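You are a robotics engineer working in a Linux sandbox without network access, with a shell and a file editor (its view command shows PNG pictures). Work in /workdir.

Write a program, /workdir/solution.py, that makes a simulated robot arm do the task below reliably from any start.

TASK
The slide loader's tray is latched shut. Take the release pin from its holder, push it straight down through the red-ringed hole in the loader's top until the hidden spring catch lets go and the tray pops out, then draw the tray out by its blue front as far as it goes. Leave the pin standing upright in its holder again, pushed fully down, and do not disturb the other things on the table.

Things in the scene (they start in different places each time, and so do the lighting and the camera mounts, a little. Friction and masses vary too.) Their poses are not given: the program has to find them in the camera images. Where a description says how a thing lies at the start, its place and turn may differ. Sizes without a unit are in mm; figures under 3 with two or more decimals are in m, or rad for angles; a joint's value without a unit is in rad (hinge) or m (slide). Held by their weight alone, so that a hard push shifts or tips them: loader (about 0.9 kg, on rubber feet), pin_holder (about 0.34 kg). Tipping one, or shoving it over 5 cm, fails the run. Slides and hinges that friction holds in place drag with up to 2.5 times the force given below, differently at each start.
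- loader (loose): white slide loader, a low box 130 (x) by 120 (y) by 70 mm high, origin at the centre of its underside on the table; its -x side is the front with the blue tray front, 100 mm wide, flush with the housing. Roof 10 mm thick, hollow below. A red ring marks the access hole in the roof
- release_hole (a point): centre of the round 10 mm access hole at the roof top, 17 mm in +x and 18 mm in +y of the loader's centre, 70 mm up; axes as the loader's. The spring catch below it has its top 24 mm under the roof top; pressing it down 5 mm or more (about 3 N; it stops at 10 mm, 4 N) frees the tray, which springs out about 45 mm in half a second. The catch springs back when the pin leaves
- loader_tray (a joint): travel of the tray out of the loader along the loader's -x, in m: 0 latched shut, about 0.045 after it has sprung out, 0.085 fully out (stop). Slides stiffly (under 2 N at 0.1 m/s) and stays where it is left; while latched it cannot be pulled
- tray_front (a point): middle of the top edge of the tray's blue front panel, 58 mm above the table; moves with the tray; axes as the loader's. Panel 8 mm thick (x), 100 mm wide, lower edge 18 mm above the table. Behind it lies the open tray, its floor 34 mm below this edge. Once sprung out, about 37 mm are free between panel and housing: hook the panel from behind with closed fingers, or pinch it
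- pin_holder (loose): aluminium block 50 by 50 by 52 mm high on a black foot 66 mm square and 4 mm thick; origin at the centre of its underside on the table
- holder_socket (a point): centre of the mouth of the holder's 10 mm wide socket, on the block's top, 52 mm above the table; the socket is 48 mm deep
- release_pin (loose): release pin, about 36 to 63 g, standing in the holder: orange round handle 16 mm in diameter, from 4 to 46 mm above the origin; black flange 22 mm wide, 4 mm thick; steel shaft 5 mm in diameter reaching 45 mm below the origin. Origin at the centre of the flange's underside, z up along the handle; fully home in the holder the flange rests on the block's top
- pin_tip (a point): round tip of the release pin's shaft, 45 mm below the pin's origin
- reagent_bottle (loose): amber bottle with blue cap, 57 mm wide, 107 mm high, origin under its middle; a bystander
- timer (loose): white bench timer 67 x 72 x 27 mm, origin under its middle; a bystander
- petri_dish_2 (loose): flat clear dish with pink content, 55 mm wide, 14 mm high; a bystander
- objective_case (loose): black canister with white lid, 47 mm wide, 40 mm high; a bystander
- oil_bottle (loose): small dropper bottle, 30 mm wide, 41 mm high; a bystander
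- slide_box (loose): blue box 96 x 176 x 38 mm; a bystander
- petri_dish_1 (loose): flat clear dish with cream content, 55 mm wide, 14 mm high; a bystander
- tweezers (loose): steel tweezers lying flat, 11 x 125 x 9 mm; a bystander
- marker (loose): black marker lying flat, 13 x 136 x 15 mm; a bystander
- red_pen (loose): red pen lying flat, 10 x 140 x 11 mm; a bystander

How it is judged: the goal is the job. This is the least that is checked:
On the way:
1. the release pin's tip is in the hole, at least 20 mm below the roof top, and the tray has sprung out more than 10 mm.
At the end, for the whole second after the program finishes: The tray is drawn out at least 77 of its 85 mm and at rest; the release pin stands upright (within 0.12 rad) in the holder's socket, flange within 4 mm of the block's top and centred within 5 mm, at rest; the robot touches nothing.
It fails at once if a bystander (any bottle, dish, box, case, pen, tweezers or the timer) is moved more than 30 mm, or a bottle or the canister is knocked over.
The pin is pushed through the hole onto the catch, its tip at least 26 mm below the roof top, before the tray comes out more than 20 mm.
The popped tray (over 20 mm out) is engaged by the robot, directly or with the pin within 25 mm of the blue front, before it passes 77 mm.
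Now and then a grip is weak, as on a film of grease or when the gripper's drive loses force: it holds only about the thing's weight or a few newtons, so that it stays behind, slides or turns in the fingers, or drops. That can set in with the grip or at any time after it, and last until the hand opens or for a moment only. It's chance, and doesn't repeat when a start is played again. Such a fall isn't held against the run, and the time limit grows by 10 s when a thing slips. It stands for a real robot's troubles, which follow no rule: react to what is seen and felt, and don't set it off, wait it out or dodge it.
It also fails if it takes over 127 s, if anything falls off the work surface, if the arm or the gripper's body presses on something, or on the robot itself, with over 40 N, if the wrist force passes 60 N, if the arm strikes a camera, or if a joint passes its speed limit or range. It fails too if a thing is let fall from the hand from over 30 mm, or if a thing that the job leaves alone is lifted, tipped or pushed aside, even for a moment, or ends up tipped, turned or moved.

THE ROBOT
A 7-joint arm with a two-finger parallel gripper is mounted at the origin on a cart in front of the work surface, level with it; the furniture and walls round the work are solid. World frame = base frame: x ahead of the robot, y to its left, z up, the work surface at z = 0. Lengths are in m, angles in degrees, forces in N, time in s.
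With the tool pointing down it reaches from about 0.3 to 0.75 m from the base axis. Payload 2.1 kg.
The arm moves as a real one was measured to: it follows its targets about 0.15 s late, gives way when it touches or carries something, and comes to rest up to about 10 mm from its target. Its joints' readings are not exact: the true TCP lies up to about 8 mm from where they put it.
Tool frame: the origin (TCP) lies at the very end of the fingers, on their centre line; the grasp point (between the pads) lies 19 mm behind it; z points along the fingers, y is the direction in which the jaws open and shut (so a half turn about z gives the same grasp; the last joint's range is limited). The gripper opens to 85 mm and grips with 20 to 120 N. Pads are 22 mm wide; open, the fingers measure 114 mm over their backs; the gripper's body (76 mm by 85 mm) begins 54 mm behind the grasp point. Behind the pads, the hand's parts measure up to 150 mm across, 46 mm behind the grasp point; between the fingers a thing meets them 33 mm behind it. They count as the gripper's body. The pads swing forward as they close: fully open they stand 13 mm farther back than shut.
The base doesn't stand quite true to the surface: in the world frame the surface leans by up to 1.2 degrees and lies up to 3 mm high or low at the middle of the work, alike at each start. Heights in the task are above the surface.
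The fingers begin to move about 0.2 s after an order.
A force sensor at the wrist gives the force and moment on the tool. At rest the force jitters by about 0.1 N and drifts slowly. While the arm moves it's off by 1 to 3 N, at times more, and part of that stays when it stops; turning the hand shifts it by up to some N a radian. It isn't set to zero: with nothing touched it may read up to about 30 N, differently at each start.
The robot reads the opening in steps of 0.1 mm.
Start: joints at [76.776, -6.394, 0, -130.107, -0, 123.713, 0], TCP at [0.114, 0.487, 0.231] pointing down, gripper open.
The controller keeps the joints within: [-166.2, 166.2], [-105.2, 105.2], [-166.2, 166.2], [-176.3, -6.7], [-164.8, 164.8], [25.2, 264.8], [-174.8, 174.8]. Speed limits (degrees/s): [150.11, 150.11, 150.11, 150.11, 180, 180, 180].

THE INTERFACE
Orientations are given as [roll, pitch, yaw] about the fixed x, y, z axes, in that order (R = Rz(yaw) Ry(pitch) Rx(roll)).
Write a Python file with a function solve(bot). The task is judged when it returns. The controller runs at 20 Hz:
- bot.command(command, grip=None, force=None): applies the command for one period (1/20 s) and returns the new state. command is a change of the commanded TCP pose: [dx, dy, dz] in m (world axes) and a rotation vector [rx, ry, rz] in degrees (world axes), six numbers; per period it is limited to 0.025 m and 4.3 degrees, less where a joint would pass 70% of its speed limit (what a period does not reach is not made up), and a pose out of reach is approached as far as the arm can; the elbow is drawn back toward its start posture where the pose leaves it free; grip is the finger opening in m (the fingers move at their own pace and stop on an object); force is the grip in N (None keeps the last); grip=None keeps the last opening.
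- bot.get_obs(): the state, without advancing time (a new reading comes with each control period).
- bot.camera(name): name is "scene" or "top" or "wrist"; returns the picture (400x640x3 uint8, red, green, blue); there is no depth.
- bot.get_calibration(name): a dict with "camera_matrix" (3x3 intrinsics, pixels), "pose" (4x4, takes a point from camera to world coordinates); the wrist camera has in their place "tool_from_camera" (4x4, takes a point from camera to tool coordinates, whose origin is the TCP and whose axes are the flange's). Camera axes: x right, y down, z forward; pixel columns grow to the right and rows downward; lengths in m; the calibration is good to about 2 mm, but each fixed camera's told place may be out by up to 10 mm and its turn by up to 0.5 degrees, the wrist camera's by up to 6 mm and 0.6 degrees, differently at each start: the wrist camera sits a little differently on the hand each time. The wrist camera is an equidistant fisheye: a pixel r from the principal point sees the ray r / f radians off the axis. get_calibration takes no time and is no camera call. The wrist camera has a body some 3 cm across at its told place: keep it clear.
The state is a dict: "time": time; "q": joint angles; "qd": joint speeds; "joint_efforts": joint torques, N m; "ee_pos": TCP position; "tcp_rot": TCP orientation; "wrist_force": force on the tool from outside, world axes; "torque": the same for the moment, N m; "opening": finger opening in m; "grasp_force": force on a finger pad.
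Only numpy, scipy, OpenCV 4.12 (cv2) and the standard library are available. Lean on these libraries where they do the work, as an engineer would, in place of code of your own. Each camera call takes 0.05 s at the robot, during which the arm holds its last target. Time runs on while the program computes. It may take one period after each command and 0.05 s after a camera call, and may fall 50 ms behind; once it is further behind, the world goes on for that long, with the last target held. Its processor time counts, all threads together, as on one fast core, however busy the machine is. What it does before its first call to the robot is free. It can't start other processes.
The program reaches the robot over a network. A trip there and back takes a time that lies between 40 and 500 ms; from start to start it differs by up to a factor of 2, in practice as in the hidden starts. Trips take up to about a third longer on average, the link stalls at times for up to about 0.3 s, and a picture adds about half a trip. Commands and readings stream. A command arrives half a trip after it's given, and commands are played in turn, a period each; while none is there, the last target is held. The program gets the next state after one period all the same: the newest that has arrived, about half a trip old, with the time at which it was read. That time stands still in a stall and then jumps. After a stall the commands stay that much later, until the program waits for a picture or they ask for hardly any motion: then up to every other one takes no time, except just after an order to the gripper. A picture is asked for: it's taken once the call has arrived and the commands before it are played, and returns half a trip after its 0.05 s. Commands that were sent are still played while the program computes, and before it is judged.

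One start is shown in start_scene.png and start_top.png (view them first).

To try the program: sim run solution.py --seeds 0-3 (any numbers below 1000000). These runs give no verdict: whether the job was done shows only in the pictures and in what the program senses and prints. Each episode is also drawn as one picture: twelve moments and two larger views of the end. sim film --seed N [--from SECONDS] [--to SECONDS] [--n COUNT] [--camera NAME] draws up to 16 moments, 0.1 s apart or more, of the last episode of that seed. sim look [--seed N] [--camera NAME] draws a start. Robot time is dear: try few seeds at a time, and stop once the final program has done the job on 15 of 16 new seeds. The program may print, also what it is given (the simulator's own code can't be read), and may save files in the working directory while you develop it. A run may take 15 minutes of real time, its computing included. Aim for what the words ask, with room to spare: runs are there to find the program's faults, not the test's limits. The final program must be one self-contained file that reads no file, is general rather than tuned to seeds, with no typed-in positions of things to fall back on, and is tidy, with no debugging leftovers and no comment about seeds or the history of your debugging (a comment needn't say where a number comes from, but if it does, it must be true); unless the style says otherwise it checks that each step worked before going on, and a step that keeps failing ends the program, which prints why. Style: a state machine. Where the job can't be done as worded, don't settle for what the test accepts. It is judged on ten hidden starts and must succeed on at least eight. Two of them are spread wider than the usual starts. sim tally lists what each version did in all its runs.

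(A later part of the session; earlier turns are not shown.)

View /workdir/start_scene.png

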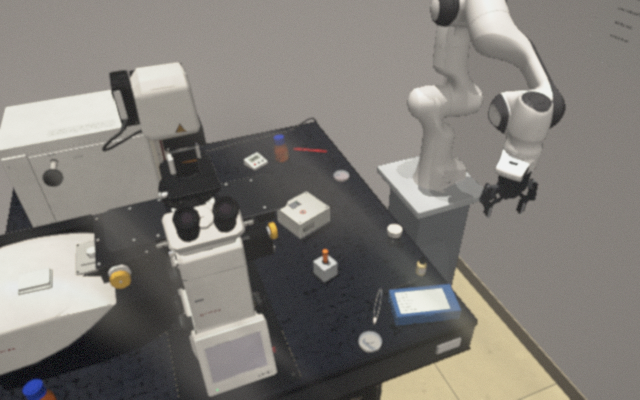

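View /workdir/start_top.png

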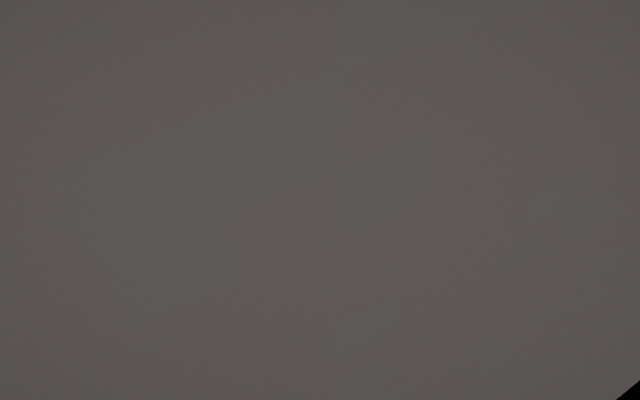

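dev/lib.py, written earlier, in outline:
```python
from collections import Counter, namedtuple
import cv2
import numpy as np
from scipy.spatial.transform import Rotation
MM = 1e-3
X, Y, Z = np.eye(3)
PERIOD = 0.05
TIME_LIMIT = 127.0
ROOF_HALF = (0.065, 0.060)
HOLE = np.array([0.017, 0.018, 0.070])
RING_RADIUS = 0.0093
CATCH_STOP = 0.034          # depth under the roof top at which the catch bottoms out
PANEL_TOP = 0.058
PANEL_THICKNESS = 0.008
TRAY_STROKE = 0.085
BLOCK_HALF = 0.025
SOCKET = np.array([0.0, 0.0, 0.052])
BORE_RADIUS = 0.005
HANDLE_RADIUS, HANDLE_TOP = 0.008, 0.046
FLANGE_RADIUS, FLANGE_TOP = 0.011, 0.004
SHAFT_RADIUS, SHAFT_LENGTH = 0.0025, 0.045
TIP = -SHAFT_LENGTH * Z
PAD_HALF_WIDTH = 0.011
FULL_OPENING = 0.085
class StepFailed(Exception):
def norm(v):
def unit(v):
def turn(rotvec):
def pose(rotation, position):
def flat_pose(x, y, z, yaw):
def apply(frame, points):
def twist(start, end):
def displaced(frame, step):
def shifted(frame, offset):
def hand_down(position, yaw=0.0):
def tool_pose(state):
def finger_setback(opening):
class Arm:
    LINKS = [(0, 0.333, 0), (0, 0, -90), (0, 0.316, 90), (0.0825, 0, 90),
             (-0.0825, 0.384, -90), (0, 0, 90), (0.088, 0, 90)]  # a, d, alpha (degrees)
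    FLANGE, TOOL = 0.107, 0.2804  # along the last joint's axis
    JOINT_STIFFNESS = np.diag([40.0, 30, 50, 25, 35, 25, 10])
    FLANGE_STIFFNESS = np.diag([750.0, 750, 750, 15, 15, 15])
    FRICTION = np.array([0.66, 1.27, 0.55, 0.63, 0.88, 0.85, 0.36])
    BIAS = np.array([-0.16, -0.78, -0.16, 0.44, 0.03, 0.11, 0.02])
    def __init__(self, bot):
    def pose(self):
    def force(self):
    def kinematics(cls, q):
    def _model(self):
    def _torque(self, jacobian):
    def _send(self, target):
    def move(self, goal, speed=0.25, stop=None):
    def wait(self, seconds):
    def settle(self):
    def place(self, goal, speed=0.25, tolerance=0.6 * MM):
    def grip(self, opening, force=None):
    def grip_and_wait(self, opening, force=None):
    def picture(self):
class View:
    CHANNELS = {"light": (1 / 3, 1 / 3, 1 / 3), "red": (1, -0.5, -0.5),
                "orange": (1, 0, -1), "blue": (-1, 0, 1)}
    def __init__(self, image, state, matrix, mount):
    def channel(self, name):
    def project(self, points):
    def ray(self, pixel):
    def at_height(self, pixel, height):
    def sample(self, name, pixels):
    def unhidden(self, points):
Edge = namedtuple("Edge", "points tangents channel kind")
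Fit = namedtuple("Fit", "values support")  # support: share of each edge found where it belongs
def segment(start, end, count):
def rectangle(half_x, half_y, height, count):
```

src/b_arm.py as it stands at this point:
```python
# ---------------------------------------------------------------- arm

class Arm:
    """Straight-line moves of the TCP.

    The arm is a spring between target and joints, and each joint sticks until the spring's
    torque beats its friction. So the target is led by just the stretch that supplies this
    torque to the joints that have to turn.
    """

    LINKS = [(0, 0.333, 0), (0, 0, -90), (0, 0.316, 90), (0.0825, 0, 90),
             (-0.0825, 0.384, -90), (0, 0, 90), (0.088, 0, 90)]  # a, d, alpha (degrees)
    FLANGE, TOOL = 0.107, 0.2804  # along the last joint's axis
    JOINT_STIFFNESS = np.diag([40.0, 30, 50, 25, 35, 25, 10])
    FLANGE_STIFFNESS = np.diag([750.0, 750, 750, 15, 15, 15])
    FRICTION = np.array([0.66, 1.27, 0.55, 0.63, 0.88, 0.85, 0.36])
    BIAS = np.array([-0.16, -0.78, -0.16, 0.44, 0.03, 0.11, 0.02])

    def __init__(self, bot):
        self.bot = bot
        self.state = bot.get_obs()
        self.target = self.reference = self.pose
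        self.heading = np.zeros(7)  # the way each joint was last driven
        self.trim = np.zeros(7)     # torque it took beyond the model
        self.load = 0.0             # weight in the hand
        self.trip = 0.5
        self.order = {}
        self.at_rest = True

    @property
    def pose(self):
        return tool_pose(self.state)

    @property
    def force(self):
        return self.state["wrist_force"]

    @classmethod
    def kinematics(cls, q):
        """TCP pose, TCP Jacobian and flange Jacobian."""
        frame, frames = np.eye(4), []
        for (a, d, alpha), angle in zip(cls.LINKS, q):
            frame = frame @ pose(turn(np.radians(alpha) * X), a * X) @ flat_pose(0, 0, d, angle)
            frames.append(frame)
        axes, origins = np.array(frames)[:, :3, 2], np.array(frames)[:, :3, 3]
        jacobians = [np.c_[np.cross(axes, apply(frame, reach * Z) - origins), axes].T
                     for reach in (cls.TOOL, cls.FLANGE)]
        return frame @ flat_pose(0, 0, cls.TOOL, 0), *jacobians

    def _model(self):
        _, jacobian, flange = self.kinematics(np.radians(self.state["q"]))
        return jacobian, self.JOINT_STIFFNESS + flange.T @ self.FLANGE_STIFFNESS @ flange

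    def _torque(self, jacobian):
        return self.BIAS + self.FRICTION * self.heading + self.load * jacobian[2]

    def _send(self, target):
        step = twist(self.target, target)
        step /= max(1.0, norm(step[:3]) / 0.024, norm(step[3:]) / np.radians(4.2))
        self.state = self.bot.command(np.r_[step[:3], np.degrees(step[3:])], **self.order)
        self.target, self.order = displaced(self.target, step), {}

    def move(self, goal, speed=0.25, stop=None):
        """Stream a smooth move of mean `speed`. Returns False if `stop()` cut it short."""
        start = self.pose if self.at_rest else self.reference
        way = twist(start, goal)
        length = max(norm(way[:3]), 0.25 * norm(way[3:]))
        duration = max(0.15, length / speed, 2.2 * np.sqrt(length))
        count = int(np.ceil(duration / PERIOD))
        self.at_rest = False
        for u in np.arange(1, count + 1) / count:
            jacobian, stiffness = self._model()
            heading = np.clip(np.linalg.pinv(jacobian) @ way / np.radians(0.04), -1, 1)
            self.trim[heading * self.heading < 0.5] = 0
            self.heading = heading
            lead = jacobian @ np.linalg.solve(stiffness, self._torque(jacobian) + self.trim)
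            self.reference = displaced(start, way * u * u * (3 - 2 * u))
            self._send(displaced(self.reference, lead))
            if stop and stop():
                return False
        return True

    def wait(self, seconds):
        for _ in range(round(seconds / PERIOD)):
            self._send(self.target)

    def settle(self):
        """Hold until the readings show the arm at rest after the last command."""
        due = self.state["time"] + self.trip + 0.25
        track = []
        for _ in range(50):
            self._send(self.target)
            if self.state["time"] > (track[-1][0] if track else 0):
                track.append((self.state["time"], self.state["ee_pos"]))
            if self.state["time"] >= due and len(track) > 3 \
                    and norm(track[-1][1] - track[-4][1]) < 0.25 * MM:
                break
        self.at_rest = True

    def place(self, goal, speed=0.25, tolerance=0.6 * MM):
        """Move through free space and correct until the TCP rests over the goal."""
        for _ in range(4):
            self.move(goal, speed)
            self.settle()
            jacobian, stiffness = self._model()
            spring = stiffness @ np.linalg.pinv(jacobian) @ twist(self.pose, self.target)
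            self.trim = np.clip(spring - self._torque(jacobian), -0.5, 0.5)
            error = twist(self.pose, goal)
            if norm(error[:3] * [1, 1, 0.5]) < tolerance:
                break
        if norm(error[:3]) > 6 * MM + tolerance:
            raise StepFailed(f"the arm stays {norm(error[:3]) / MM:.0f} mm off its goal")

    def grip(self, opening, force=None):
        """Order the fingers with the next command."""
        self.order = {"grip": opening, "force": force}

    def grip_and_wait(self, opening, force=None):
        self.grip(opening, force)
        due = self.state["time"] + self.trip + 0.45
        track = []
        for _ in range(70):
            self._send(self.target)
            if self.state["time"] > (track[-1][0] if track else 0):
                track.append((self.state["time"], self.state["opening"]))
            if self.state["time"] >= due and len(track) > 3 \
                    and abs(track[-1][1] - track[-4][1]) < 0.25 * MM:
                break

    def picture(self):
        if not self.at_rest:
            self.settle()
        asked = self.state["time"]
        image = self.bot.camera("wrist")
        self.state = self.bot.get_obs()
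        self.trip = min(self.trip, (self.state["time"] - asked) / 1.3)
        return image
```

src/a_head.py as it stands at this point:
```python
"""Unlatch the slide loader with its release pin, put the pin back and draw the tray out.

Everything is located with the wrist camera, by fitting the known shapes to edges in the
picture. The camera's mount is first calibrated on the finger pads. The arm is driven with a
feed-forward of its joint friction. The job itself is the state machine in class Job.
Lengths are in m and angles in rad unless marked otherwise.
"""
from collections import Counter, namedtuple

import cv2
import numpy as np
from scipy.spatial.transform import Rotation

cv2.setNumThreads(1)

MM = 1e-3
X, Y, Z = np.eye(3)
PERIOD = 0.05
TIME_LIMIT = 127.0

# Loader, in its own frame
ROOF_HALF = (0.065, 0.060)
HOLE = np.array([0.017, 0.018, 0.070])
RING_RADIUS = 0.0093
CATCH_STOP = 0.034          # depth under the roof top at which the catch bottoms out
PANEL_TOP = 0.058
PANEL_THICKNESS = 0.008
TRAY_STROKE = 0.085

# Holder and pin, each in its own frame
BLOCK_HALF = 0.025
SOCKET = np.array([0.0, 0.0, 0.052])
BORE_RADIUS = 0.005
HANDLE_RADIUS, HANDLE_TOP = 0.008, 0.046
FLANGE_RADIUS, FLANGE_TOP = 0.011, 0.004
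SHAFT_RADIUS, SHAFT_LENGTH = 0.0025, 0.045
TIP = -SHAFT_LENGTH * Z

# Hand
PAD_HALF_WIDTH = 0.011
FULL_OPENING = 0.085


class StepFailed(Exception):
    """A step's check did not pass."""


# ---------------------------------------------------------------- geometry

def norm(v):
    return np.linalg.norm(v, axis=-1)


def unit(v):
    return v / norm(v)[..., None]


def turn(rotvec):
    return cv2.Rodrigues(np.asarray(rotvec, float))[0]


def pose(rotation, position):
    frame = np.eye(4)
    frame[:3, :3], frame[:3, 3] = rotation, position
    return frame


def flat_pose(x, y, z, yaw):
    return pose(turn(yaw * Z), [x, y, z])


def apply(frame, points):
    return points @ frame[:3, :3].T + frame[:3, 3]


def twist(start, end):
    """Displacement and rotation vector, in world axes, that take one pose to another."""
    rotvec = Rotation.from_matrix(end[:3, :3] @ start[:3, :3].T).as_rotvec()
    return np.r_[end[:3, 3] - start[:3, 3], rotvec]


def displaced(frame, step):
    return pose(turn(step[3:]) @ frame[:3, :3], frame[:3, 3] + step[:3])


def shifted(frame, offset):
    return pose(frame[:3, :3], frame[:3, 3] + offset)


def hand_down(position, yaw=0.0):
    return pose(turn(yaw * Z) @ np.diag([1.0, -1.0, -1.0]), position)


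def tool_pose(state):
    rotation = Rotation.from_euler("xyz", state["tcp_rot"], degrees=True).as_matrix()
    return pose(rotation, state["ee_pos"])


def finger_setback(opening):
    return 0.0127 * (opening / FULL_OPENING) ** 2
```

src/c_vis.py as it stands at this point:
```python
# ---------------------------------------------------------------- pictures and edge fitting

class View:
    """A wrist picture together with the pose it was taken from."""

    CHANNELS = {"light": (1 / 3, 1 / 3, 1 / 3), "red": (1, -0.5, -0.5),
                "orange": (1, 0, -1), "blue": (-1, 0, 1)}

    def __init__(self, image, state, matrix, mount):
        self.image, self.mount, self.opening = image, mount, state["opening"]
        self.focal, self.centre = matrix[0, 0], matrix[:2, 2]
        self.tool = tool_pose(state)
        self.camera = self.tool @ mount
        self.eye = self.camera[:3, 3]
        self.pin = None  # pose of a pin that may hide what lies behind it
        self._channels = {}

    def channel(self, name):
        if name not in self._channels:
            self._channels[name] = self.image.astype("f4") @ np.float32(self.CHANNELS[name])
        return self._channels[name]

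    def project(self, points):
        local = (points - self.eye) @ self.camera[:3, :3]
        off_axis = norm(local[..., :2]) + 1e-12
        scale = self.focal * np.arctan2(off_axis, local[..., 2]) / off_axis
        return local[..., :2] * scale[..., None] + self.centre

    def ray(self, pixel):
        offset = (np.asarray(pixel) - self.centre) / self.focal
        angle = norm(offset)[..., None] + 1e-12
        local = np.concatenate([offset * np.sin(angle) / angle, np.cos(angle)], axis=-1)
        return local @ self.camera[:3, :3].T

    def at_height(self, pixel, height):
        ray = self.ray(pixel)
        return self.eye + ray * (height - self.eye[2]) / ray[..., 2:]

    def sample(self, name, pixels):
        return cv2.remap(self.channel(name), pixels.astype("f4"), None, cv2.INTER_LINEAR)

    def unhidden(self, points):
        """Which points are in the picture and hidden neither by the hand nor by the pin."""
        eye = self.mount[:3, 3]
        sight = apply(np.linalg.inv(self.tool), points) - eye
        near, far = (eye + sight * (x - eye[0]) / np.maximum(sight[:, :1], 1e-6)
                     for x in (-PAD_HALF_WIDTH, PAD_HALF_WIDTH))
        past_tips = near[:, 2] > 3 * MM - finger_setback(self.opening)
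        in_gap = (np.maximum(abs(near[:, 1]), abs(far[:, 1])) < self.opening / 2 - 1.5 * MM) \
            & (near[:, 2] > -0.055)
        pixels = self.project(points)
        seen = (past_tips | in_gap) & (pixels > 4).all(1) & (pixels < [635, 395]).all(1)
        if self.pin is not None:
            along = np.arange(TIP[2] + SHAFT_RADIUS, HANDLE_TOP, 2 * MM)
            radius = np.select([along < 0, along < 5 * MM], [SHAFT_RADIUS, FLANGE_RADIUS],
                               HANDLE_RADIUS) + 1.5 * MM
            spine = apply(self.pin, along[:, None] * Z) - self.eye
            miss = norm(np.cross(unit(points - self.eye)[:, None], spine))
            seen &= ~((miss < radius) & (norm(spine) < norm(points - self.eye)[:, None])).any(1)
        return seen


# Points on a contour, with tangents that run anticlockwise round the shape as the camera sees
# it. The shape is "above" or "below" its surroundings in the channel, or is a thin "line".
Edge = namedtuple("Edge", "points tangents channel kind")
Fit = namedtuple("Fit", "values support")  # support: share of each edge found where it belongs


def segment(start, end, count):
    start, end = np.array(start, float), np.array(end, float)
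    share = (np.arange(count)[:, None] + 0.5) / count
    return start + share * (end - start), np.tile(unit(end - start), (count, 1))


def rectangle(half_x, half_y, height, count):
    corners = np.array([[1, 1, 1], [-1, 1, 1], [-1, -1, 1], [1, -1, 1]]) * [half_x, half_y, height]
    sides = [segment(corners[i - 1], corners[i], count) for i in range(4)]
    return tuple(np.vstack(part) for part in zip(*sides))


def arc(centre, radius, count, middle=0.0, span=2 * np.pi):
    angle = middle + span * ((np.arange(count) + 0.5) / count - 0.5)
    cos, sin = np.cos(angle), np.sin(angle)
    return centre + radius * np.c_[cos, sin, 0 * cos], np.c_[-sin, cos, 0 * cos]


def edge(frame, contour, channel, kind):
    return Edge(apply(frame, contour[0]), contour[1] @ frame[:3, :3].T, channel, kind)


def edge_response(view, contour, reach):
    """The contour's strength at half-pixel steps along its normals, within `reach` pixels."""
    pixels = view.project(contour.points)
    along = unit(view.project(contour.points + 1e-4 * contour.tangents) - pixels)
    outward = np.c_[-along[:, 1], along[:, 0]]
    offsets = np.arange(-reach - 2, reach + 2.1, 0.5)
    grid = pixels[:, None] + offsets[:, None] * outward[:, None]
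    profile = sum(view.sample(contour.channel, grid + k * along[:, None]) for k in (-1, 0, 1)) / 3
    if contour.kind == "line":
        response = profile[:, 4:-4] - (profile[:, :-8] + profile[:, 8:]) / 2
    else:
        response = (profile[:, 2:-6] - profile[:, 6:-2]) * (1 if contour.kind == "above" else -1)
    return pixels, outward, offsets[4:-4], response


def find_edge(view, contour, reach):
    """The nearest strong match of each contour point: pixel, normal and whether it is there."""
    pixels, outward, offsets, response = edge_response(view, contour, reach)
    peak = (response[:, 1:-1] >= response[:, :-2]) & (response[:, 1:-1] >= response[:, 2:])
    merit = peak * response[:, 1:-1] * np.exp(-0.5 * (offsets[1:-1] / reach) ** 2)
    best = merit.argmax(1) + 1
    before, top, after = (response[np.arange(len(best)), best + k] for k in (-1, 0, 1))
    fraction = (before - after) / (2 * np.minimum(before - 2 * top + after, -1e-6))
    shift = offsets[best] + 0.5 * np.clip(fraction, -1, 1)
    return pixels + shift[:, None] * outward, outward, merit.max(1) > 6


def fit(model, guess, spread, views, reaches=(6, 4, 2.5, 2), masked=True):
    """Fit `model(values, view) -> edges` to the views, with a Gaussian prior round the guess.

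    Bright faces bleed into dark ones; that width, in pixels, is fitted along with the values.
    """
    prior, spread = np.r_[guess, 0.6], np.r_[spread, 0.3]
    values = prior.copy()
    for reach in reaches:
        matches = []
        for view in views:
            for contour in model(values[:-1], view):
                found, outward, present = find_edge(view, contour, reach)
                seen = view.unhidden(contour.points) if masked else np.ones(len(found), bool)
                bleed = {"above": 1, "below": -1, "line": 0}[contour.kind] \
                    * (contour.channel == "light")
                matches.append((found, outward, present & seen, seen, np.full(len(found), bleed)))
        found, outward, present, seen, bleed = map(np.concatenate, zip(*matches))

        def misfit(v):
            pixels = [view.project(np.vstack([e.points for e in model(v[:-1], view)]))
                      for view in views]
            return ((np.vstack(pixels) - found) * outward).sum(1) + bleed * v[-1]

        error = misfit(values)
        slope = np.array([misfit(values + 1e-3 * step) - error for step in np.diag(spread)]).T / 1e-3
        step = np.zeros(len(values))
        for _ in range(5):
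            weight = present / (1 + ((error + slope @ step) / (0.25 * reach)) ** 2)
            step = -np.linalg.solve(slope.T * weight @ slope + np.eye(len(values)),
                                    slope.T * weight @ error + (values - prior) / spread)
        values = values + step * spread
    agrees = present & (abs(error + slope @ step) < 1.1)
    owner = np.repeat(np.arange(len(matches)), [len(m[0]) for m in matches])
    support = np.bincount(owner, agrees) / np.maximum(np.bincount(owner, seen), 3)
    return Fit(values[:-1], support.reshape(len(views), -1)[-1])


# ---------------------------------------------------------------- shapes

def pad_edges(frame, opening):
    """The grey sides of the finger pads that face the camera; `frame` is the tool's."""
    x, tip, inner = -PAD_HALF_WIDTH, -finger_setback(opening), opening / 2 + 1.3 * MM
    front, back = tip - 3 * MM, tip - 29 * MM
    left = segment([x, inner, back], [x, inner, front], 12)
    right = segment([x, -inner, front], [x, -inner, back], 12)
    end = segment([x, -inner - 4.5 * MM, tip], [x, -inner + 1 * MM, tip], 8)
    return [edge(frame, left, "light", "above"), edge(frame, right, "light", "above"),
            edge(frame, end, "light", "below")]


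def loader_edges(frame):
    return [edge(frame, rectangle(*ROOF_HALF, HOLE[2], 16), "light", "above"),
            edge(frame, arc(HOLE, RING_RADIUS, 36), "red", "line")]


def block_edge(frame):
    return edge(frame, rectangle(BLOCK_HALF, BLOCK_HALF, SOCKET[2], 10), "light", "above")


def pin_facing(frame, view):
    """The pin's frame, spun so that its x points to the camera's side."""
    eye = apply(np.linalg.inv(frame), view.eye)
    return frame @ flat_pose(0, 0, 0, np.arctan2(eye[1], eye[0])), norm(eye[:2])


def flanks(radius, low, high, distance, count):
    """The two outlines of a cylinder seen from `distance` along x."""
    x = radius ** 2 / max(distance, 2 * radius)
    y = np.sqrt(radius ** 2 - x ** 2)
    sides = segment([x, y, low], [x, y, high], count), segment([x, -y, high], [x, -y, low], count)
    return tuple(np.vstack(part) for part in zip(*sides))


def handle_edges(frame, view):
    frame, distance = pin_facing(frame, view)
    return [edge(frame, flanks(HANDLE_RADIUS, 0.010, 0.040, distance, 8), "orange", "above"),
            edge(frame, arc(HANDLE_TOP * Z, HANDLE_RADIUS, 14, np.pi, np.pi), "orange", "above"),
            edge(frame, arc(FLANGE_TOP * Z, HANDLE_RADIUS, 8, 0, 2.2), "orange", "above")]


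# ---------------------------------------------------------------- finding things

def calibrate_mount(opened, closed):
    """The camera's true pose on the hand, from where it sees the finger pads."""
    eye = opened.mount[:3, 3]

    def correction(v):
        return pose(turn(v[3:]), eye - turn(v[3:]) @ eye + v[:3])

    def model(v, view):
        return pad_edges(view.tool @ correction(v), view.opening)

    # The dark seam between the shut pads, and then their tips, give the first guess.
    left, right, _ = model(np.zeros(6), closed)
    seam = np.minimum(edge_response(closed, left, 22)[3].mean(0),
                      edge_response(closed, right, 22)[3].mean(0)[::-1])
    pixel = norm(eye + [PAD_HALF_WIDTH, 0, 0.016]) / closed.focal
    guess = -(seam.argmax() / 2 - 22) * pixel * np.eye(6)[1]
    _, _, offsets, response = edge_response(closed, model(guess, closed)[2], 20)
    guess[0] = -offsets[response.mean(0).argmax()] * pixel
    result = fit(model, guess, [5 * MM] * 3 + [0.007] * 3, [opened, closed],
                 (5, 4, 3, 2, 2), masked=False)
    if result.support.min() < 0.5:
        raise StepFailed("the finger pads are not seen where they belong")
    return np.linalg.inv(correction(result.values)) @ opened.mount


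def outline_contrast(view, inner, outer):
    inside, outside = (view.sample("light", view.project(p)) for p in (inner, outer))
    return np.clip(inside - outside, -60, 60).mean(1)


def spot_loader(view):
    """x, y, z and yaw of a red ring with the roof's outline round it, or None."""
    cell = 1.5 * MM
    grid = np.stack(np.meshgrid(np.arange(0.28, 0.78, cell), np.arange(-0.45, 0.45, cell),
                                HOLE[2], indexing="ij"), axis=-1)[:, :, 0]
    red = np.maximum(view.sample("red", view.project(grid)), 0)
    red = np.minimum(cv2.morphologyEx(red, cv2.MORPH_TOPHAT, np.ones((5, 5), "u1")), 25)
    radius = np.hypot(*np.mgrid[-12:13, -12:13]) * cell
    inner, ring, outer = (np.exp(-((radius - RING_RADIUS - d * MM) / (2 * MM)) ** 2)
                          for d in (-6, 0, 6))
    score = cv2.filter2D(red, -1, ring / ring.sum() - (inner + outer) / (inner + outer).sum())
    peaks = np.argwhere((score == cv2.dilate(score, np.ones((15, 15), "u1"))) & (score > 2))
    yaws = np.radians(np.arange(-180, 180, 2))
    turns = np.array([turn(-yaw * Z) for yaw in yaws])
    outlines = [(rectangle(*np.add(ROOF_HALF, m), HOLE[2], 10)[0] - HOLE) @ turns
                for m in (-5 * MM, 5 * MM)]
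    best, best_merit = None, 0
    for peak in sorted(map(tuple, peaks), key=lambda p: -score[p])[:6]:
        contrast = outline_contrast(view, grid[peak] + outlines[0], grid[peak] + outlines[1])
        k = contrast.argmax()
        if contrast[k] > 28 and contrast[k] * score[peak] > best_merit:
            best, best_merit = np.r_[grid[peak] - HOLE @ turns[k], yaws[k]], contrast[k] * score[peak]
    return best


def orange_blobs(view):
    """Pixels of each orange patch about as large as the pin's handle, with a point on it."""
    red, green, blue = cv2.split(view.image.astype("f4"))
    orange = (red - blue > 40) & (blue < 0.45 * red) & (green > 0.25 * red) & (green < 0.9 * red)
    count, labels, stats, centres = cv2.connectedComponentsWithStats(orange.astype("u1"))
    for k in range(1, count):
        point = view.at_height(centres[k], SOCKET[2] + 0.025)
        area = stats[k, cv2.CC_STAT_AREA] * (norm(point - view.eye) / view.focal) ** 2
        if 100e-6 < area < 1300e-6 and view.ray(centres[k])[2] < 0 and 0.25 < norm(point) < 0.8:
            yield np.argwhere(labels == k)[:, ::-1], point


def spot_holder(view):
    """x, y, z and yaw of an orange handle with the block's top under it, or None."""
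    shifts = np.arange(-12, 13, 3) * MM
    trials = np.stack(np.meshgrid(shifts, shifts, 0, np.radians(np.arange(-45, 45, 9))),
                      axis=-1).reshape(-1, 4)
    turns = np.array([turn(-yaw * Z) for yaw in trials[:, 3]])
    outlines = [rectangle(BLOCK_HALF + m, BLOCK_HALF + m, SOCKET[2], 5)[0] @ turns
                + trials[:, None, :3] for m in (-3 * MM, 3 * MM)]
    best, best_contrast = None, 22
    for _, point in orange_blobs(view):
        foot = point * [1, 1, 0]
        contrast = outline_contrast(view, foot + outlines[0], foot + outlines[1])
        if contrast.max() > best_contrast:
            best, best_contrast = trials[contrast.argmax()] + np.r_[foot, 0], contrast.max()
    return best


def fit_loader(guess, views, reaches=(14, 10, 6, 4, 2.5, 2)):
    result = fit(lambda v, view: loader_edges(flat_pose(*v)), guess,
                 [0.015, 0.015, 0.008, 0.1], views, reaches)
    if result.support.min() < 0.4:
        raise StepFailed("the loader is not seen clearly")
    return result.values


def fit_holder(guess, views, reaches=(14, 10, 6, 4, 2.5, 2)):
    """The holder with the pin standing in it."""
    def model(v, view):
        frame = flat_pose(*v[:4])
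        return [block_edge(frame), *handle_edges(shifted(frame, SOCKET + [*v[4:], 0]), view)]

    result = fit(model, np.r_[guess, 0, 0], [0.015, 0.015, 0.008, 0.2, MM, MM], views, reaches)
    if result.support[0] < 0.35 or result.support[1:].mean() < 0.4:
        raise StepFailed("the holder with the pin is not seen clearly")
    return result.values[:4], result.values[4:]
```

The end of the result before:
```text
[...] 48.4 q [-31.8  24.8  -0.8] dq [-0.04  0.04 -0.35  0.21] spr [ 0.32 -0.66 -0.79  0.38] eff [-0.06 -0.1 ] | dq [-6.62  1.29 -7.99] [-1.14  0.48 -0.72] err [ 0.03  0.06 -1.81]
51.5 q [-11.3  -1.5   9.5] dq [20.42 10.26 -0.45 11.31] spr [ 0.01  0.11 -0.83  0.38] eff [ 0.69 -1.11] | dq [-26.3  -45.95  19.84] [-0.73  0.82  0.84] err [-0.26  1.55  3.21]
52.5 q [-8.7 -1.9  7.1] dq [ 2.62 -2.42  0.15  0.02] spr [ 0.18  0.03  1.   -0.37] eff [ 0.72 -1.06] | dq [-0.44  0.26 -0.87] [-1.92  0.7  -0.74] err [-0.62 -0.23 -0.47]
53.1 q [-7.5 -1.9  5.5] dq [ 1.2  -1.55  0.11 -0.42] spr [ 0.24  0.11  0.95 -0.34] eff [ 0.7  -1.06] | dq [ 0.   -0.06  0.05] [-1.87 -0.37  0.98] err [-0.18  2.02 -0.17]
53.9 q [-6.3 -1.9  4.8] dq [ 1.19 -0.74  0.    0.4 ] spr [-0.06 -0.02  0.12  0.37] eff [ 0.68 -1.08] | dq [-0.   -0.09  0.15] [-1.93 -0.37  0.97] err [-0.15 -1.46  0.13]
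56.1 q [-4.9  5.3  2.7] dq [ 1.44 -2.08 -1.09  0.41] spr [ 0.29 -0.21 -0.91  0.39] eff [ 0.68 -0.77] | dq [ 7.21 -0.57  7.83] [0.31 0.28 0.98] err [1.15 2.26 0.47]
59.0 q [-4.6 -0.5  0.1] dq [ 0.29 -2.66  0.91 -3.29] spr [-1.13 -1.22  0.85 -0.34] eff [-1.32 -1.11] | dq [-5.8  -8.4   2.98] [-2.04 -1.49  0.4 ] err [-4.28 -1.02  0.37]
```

```bash
cd /workdir; python3 - <<'E'
s=open('src/b_arm.py').read()
s=s.replace("[0.66, 1.27, 0.55, 0.63, 0.88, 0.85, 0.36]","[0.92, 1.27, 0.42, 0.63, 0.85, 0.85, 0.35]").replace("[-0.16, -0.78, -0.16, 0.44, 0.03, 0.11, 0.02]","[-0.32, -0.78, -0.05, 0.44, 0.03, 0.11, 0.02]")
a=s.index("    def move(self");b=s.index("    def grip(self")
s=s[:a]+'''    def _headings(self, jacobian, way, pace):
        """The way each joint turns while the TCP covers `way` at `pace` shares of it a second."""
        turns = np.linalg.pinv(jacobian) @ way
        heading = np.clip(turns / np.radians(0.04), -1, 1)
        # The controller draws joint 3 back to zero, which keeps other joints slipping too.
        elbow = np.radians(self.state["q"][2])
        free = np.linalg.svd(jacobian)[2][-1]
        drift = -elbow * free * free[2] / max(free[2] ** 2, 0.05)
        if abs(elbow) < np.radians(1.5):
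            pace = 1.0
        drifting = (abs(drift) > np.radians(0.5)) & (abs(turns) * pace < 0.3 * abs(drift))
        return np.where(drifting, np.sign(drift), heading)

    def _follow(self, start, way, speed):
        """Stream a smooth move, yielding after each period."""
        length = max(norm(way[:3]), 0.28 * norm(way[3:]))
        duration = max(0.15, length / speed, 2.2 * np.sqrt(length))
        count = int(np.ceil(duration / PERIOD))
        self.at_rest = False
        for u in np.arange(1, count + 1) / count:
            jacobian, stiffness = self._model()
            heading = self._headings(jacobian, way, 6 * u * (1 - u) / duration)
            self.trim[heading * self.heading < 0.5] = 0
            self.heading = heading
            lead = jacobian @ np.linalg.solve(stiffness, self._torque(jacobian) + self.trim)
            self.reference = displaced(start, way * u * u * (3 - 2 * u))
            self._send(displaced(self.reference, lead))
            yield

    def move(self, goal, speed=0.25, force_limit=10.0):
        """Move at a mean `speed`; give way and fail if something pushes back too hard."""
        start = self.pose if self.at_rest else self.reference
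        way = twist(start, goal)
        if abs(way[5]) > np.pi / 3 and abs(self.state["q"][6] - np.degrees(way[5])) > 185:
            way[3:] *= 1 - 2 * np.pi / norm(way[3:])  # the last joint must go the long way round
        before = self.force
        for _ in self._follow(start, way, speed):
            if norm(self.force - before) > force_limit + 4 * norm(way[3:]):
                retreat = shifted(self.pose, -5 * MM * way[:3] / max(norm(way[:3]), MM))
                list(self._follow(self.reference, twist(self.reference, retreat), 0.3))
                self.settle()
                raise StepFailed("the hand ran into something")

    def _hold(self, delay, key):
        """Keep the target until the reading `key` is steady, `delay` or more after it arrived."""
        due = self.state["time"] + self.trip + delay
        readings = {}
        for _ in range(70):
            self._send(self.target)
            readings[self.state["time"]] = np.atleast_1d(self.state[key])
            recent = list(readings.values())[-4:]
            if self.state["time"] >= due and len(recent) == 4 \\
                    and norm(recent[-1] - recent[0]) < 0.25 * MM:
                return

    def settle(self):
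        self._hold(0.25, "ee_pos")
        self.at_rest = True

    def place(self, goal, speed=0.25, tolerance=0.7 * MM):
        """Move through free space and correct until the TCP rests at the goal."""
        for _ in range(4):
            self.move(goal, speed)
            self.settle()
            jacobian, stiffness = self._model()
            spring = stiffness @ np.linalg.pinv(jacobian) @ twist(self.pose, self.target)
            self.trim = np.clip(spring - self._torque(jacobian), -0.5, 0.5)
            error = norm(twist(self.pose, goal)[:3] * [1, 1, 0.4])
            if error < tolerance:
                return
            if error > 15 * MM:
                break
        if error > tolerance + 2 * MM:
            raise StepFailed(f"the arm stays {error / MM:.0f} mm off its goal")

'''+s[b:]
a=s.index("        due = self.state[\"time\"] + self.trip + 0.45");b=s.index("    def picture")
s=s[:a]+'        self._hold(0.45, "opening")\n\n'+s[b:]
s=s.replace("self.trip = min(self.trip, (self.state[\"time\"] - asked) / 1.3)","self.trip = np.clip((self.state[\"time\"] - asked) / 1.3, 0.8 * self.trip, self.trip)")
open('src/b_arm.py','w').write(s)

s=open('src/a_head.py').read()
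s=s.replace('''    """A step's check did not pass."""
''','''    """A step's check did not pass."""


class PinLost(StepFailed):
    """The pin is not, or not firmly, in the hand."""
''')
s=s.replace("TIME_LIMIT = 127.0\n","")
s=s.replace('''def tool_pose(state)''','''def swing(start, end):
    """The least rotation that takes one direction to another."""
    axis = np.cross(start, end)
    return turn(axis * np.arctan2(norm(axis), start @ end) / (norm(axis) + 1e-12))


def angle_between(a, b):
    return np.arccos(np.clip(a @ b, -1, 1))


def tool_pose(state)''')
open('src/a_head.py','w').write(s)

s=open('src/c_vis.py').read()
s=s.replace('''# it. The shape is "above" or "below" its surroundings in the channel, or is a thin "line".''','''# it. In the channel the shape is "above" or "below" its surroundings, "either", or a thin "line".''')
s=s.replace('''        response = (profile[:, 2:-6] - profile[:, 6:-2]) * (1 if contour.kind == "above" else -1)
''','''        drop = profile[:, 2:-6] - profile[:, 6:-2]
        response = {"above": drop, "below": -drop, "either": abs(drop)}[contour.kind]
''')
s=s.replace('''                bleed = {"above": 1, "below": -1, "line": 0}[contour.kind] \\
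                    * (contour.channel == "light")''','''                bleed = {"above": 1, "below": -1}.get(contour.kind, 0) * (contour.channel == "light")''')
a=s.index("def pin_facing");b=s.index("# ---------------------------------------------------------------- finding")
s=s[:a]+'''def socket_edges(frame):
    return [block_edge(frame), edge(frame, arc(SOCKET, BORE_RADIUS, 20), "light", "below")]


def panel_edge(frame, travel, view):
    """The long edge of the blue front's top that stands out against what is beyond it."""
    front = -ROOF_HALF[0] - travel
    if apply(np.linalg.inv(frame), view.eye)[0] > front + PANEL_THICKNESS / 2:
        x, y = front, 0.045
    else:
        x, y = front + PANEL_THICKNESS, -0.045
    return edge(frame, segment([x, y, PANEL_TOP], [x, -y, PANEL_TOP], 30), "blue", "above")


def pin_facing(frame, view):
    """The pin's frame, spun so that its x points to the camera's side, and the camera in it."""
    eye = apply(np.linalg.inv(frame), view.eye)
    return frame @ flat_pose(0, 0, 0, np.arctan2(eye[1], eye[0])), np.r_[norm(eye[:2]), 0, eye[2]]


def flanks(radius, low, high, eye, count):
    """The two straight outlines of a cylinder."""
    x = radius ** 2 / max(eye[0], 2 * radius)
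    y = np.sqrt(radius ** 2 - x ** 2)
    sides = segment([x, y, low], [x, y, high], count), segment([x, -y, high], [x, -y, low], count)
    return tuple(np.vstack(part) for part in zip(*sides))


def rim(radius, height, facing, eye, count):
    """The outline of a cylinder's end that faces up (`facing` 1) or down (-1)."""
    side = np.sign(eye[2] - height)
    points, tangents = arc(height * Z, radius, count, np.pi * (side == facing), 2.2)
    return points, tangents * side


def handle_edges(frame, view):
    frame, eye = pin_facing(frame, view)
    return [edge(frame, flanks(HANDLE_RADIUS, 0.010, 0.040, eye, 8), "orange", "above"),
            edge(frame, rim(HANDLE_RADIUS, HANDLE_TOP, 1, eye, 10), "orange", "above"),
            edge(frame, rim(HANDLE_RADIUS, FLANGE_TOP, -1, eye, 10), "orange", "above")]


def shaft_edges(frame, view):
    frame, eye = pin_facing(frame, view)
    ball = TIP + SHAFT_RADIUS * Z
    sight = unit(eye - ball)
    end = pose(np.c_[np.cross(Y, sight), Y, sight], ball)
    return [edge(frame, flanks(SHAFT_RADIUS, ball[2], -0.024, eye, 8), "light", "either"),
            edge(frame @ end, arc(0, SHAFT_RADIUS, 5, 0, 1.6), "light", "either")]


'''+s[b:]
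a=s.index("def orange_blobs");b=s.index("def spot_holder")
s=s[:a]+'''def orange_mask(view):
    red, green, blue = cv2.split(view.image.astype("f4"))
    mask = (red - blue > 35) & (blue < 0.5 * red) & (green > 0.25 * red) & (green < 0.9 * red)
    return cv2.morphologyEx(mask.astype("u1"), cv2.MORPH_CLOSE, np.ones((3, 3), "u1"))


def orange_patches(view, height):
    """Pixel and place, if at `height`, of each lone orange patch of about the handle's size."""
    mask = orange_mask(view)
    count, groups = cv2.connectedComponents(cv2.dilate(mask, np.ones((5, 5), "u1")))
    rows, columns = np.nonzero(mask)
    for group in range(1, count):
        pixels = np.c_[columns, rows][groups[rows, columns] == group]
        point = view.at_height(pixels.mean(0), height)
        area = len(pixels) * (norm(point - view.eye) / view.focal) ** 2
        if 100e-6 < area < 1400e-6 and view.ray(pixels.mean(0))[2] < 0 and 0.25 < norm(point) < 0.8:
            yield pixels.mean(0), point


'''+s[b:]
s=s.replace("for _, point in orange_blobs(view):","for _, point in orange_patches(view, SOCKET[2] + HANDLE_MIDDLE[2]):")
s+='''def fit_mouth(edges, guess, view):
    """Correct x and y of the loader or the holder, as seen past the pin."""
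    result = fit(lambda v, view: edges(flat_pose(*v)), guess, [4 * MM, 4 * MM, 0.3 * MM, 0.03],
                 [view], (8, 5, 3, 2, 2))
    if result.support.max() < 0.5:
        raise StepFailed("the opening is not seen past the pin")
    return result.values


def tray_travel(loader, view):
    """How far the blue front stands out of the loader; 0 if it is not seen outside."""
    frame = flat_pose(*loader)
    travels = np.arange(0.012, TRAY_STROKE + 0.012, MM)
    strength = [np.percentile(edge_response(view, panel_edge(frame, t, view), 0)[3], 60)
                for t in travels]
    if max(strength) < 15:
        return 0.0
    return fit(lambda v, view: [panel_edge(frame, v[0], view)], [travels[np.argmax(strength)]],
               [3 * MM], [view], (3, 2)).values[0]


def handle_overlap(view, mask, frame):
    """Intersection over union of the handle's outline and the orange round about it."""
    rims = [arc(z * Z, HANDLE_RADIUS, 12)[0] for z in (FLANGE_TOP, HANDLE_TOP)]
    outline = view.project(apply(frame, np.vstack(rims)))
    corner = np.clip(outline.mean(0).astype(int) - 70, 0, [500, 260])
    seen = mask[corner[1]:corner[1] + 140, corner[0]:corner[0] + 140]
    drawn = np.zeros_like(seen)
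    cv2.fillConvexPoly(drawn, cv2.convexHull(np.int32(np.round(outline - corner))), 1)
    return np.count_nonzero(drawn & seen) / max(np.count_nonzero(drawn | seen), 1)


def nudged(frame, v):
    """The pin's frame moved by v[:3] and turned about the handle's middle by v[3:], own axes."""
    rotation = turn([v[3], v[4], 0])
    return frame @ pose(rotation, v[:3] + HANDLE_MIDDLE - rotation @ HANDLE_MIDDLE)


def fit_held(view, held, with_shaft):
    """The pin's pose in the tool frame, given the last one; the pin's y is along the jaws."""
    def attempt(guess, spread):
        def model(v, view):
            frame = view.tool @ nudged(guess, v)
            return handle_edges(frame, view) + (shaft_edges(frame, view) if with_shaft else [])

        result = fit(model, np.zeros(5), spread, [view], (5, 3, 2, 2), masked=False)
        return nudged(guess, result.values), result.support[:3].min() > 0.45

    found, good = attempt(held, [0.3 * MM, 0.7 * MM, 2 * MM, 0.01, 0.01])
    if not good:
        mask = orange_mask(view)
        trials = [nudged(held, np.array([0, 0, slide * MM, 0, np.radians(tilt)]))
                  for tilt in sorted(range(-40, 41, 4), key=abs) for slide in range(-42, 43, 3)]
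        guess = max(trials, key=lambda trial: handle_overlap(view, mask, view.tool @ trial))
        found, good = attempt(guess, [2 * MM, 0.7 * MM, 5 * MM, 0.01, 0.1])
    if not good:
        raise PinLost("the pin is not seen between the fingers")
    return found


def fit_loose_pin(views, pixels):
    """The pose of a pin at any tilt, from the handle's orange patch in two views."""
    rays = [view.ray(pixel) for view, pixel in zip(views, pixels)]
    depths = np.linalg.lstsq(np.c_[rays[0], -rays[1]], views[1].eye - views[0].eye, rcond=None)[0]
    middle = views[1].eye + depths[1] * rays[1]

    def along(axis):
        return pose(swing(Z, axis), middle - HANDLE_MIDDLE[2] * axis)

    masks = [orange_mask(view) for view in views]
    axes = [turn(np.radians(bearing) * Z) @ turn(np.radians(tilt) * Y) @ Z
            for tilt in range(0, 91, 10) for bearing in range(0, 360, 10 if tilt > 30 else 30)]
    axis = max(axes, key=lambda a: sum(handle_overlap(view, mask, along(a))
                                       for view, mask in zip(views, masks)))
    results = []
    for guess in [along(axis)] + [along(-axis)] * int(axis[2] < 0.6):
        def model(v, view):
            frame = nudged(guess, v)
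            return handle_edges(frame, view) + shaft_edges(frame, view) * int(axis[2] < 0.6)

        result = fit(model, np.zeros(5), [4 * MM] * 3 + [0.15] * 2, views, (5, 4, 3, 2, 2))
        if result.support[:3].mean() > 0.45:
            results.append((result.support[3:4].sum(), nudged(guess, result.values)))
    if not results:
        raise StepFailed("the orange patch is not the pin")
    return max(results, key=lambda r: r[0])[1]


'''
open('src/c_vis.py','w').write(s)
s=open('src/a_head.py').read()
s=s.replace("TIP = -SHAFT_LENGTH * Z\n","TIP = -SHAFT_LENGTH * Z\nHANDLE_MIDDLE = 0.025 * Z\n")
open('src/a_head.py','w').write(s)
E
cat src/a_head.py src/b_arm.py src/c_vis.py > dev/lib.py
cat > dev/t2.py <<'E'
import pickle,sys,time; sys.path.insert(0,'dev')
import lib
from lib import *
np.set_printoptions(precision=2,suppress=True,linewidth=170)
_f=lib.fit
def f(*a,**k):
    r=_f(*a,**k);print('    ',r.values*1e3,r.support);return r
lib.fit=f
D=pickle.load(open('data/r17193_1663.pkl','rb'));K=D['cal']['camera_matrix'];M=D['fits'][-1][4]
V=[View(im,s,K,M) for n,im,s in D['shots']]
held=pose(np.diag([1.,-1,-1]),[.00012,0,.0083])
L=np.array([508.45,14.8,-3.1,344.04])*MM;H=np.array([544,-346.57,-6.55,-121.5])*MM
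for i in (8,9,10,11,12,13,14,15,16):
    print(i);t=time.time()
    h=fit_held(V[i],held,False)
    if i in(9,10,11,14,15):
        h=fit_held(V[i],held,True);print('  tip',apply(h,TIP)*1e3);V[i].pin=V[i].tool@h
        fit_mouth(*((socket_edges,H) if i in(9,15) else (loader_edges,L)),V[i])
    print(time.time()-t)
for i in (10,13,14,18,19,20,21):t=time.time();print(i,tray_travel(L,V[i]),time.time()-t)
t=time.time();print(fit_held(V[10],nudged(held,np.array([0,0,.02,0,.2])),True)*[1,1,1,1e3],time.time()-t)
px=[next(orange_patches(V[i],.07))[0] for i in(5,6)]
t=time.time();print(fit_loose_pin(V[5:7],px)*[1,1,1,1e3],time.time()-t)
E
python3 dev/t2.py
```

```text
8
     [ 0.   -1.03 -1.43 -1.62 -7.62] [0.62 0.7  1.  ]
0.03321027755737305
9
     [ 0.02 -0.97 -1.46 -2.16 -8.21] [0.56 0.5  1.  ]
     [-0.01 -0.97 -1.62  1.46 -4.04] [0.56 0.6  1.   1.   1.  ]
  tip [ 0.4   0.86 54.92]
     [ 543.56 -346.84   -6.49 -127.62] [1. 1.]
0.13225960731506348
10
     [ 0.02 -0.98 -1.38 -2.95 -7.96] [0.56 0.9  1.  ]
     [-0.01 -0.96 -1.43 -0.21 -3.54] [0.56 0.9  1.   1.   1.  ]
  tip [ 0.36  0.97 54.73]
     [508.27  15.18  -2.92 346.68] [0.8 1. ]
0.13889050483703613
11
     [ 0.02 -0.98 -1.38 -2.94 -8.03] [0.56 0.9  1.  ]
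     [ 0.01 -0.96 -1.39 -1.18 -6.96] [0.56 0.9  1.   0.94 0.2 ]
  tip [ 0.62  1.04 54.69]
     [508.17  15.54  -2.9  346.16] [0.77 1.  ]
0.14088106155395508
12
     [ 0.01 -1.02 -1.37 -2.01 -8.06] [0.56 0.9  1.  ]
0.03443503379821777
13
     [ 0.04 -0.87 -0.96 -4.02 -6.12] [0.62 0.9  1.  ]
0.03418779373168945
14
     [ 0.02 -0.96 -1.34 -2.97 -7.95] [0.56 0.9  1.  ]
     [-0.01 -0.94 -1.42 -0.67 -3.16] [0.56 0.9  1.   1.   1.  ]
  tip [ 0.33  0.99 54.72]
     [508.33  15.06  -2.94 346.01] [0.8 1. ]
0.13507652282714844
15
     [ 0.03 -0.94 -1.52 -2.89 -8.22] [0.62 0.6  1.  ]
     [-0.02 -0.94 -1.72  1.31 -3.31] [0.62 0.8  1.   1.   1.  ]
  tip [ 0.33  0.85 55.02]
     [ 543.69 -346.64   -6.5  -126.81] [1.   0.93]
0.12866735458374023
16
     [ 0.   -0.96 -1.34 -2.03 -7.05] [0.62 0.7  1.  ]
0.035095930099487305
10 0.0 0.050324201583862305
     [44.25] [1.]
13 0.0442514120901101 0.05987048149108887
     [44.57] [1.]
14 0.04457487087686494 0.06307148933410645
     [44.98] [0.97]
18 0.04498499755704409 0.06808638572692871
     [45.] [0.]
19 0.045000000000000026 0.06024503707885742
     [87.] [0.]
20 0.08700000000000006 0.05953478813171387
     [87.32] [1.]
21 0.08732166361926683 0.04663348197937012
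     [-0.07 -0.45 -1.75 -4.2   3.33] [0.31 0.   0.1  0.31 0.2 ]
     [ 2.38 -0.52 -2.37 -3.32 -2.94] [0.62 0.9  0.6  0.94 1.  ]
[[   1.      0.     -0.01   -0.75]
 [  -0.     -1.     -0.      0.6 ]
 [  -0.01    0.     -1.      8.29]
 [   0.      0.      0.   1000.  ]] 0.28281092643737793
     [  0.05  -2.34  -2.82 -89.95  53.27] [0.31 0.7  0.  ]
Traceback (most recent call last):
  File "/workdir/dev/t2.py", line 23, in <module>
    t=time.time();print(fit_loose_pin(V[5:7],px)*[1,1,1,1e3],time.time()-t)
                        ~~~~~~~~~~~~~^^^^^^^^^^^
  File "/workdir/dev/lib.py", line 696, in fit_loose_pin
    raise StepFailed("the orange patch is not the pin")
lib.StepFailed: the orange patch is not the pin
```

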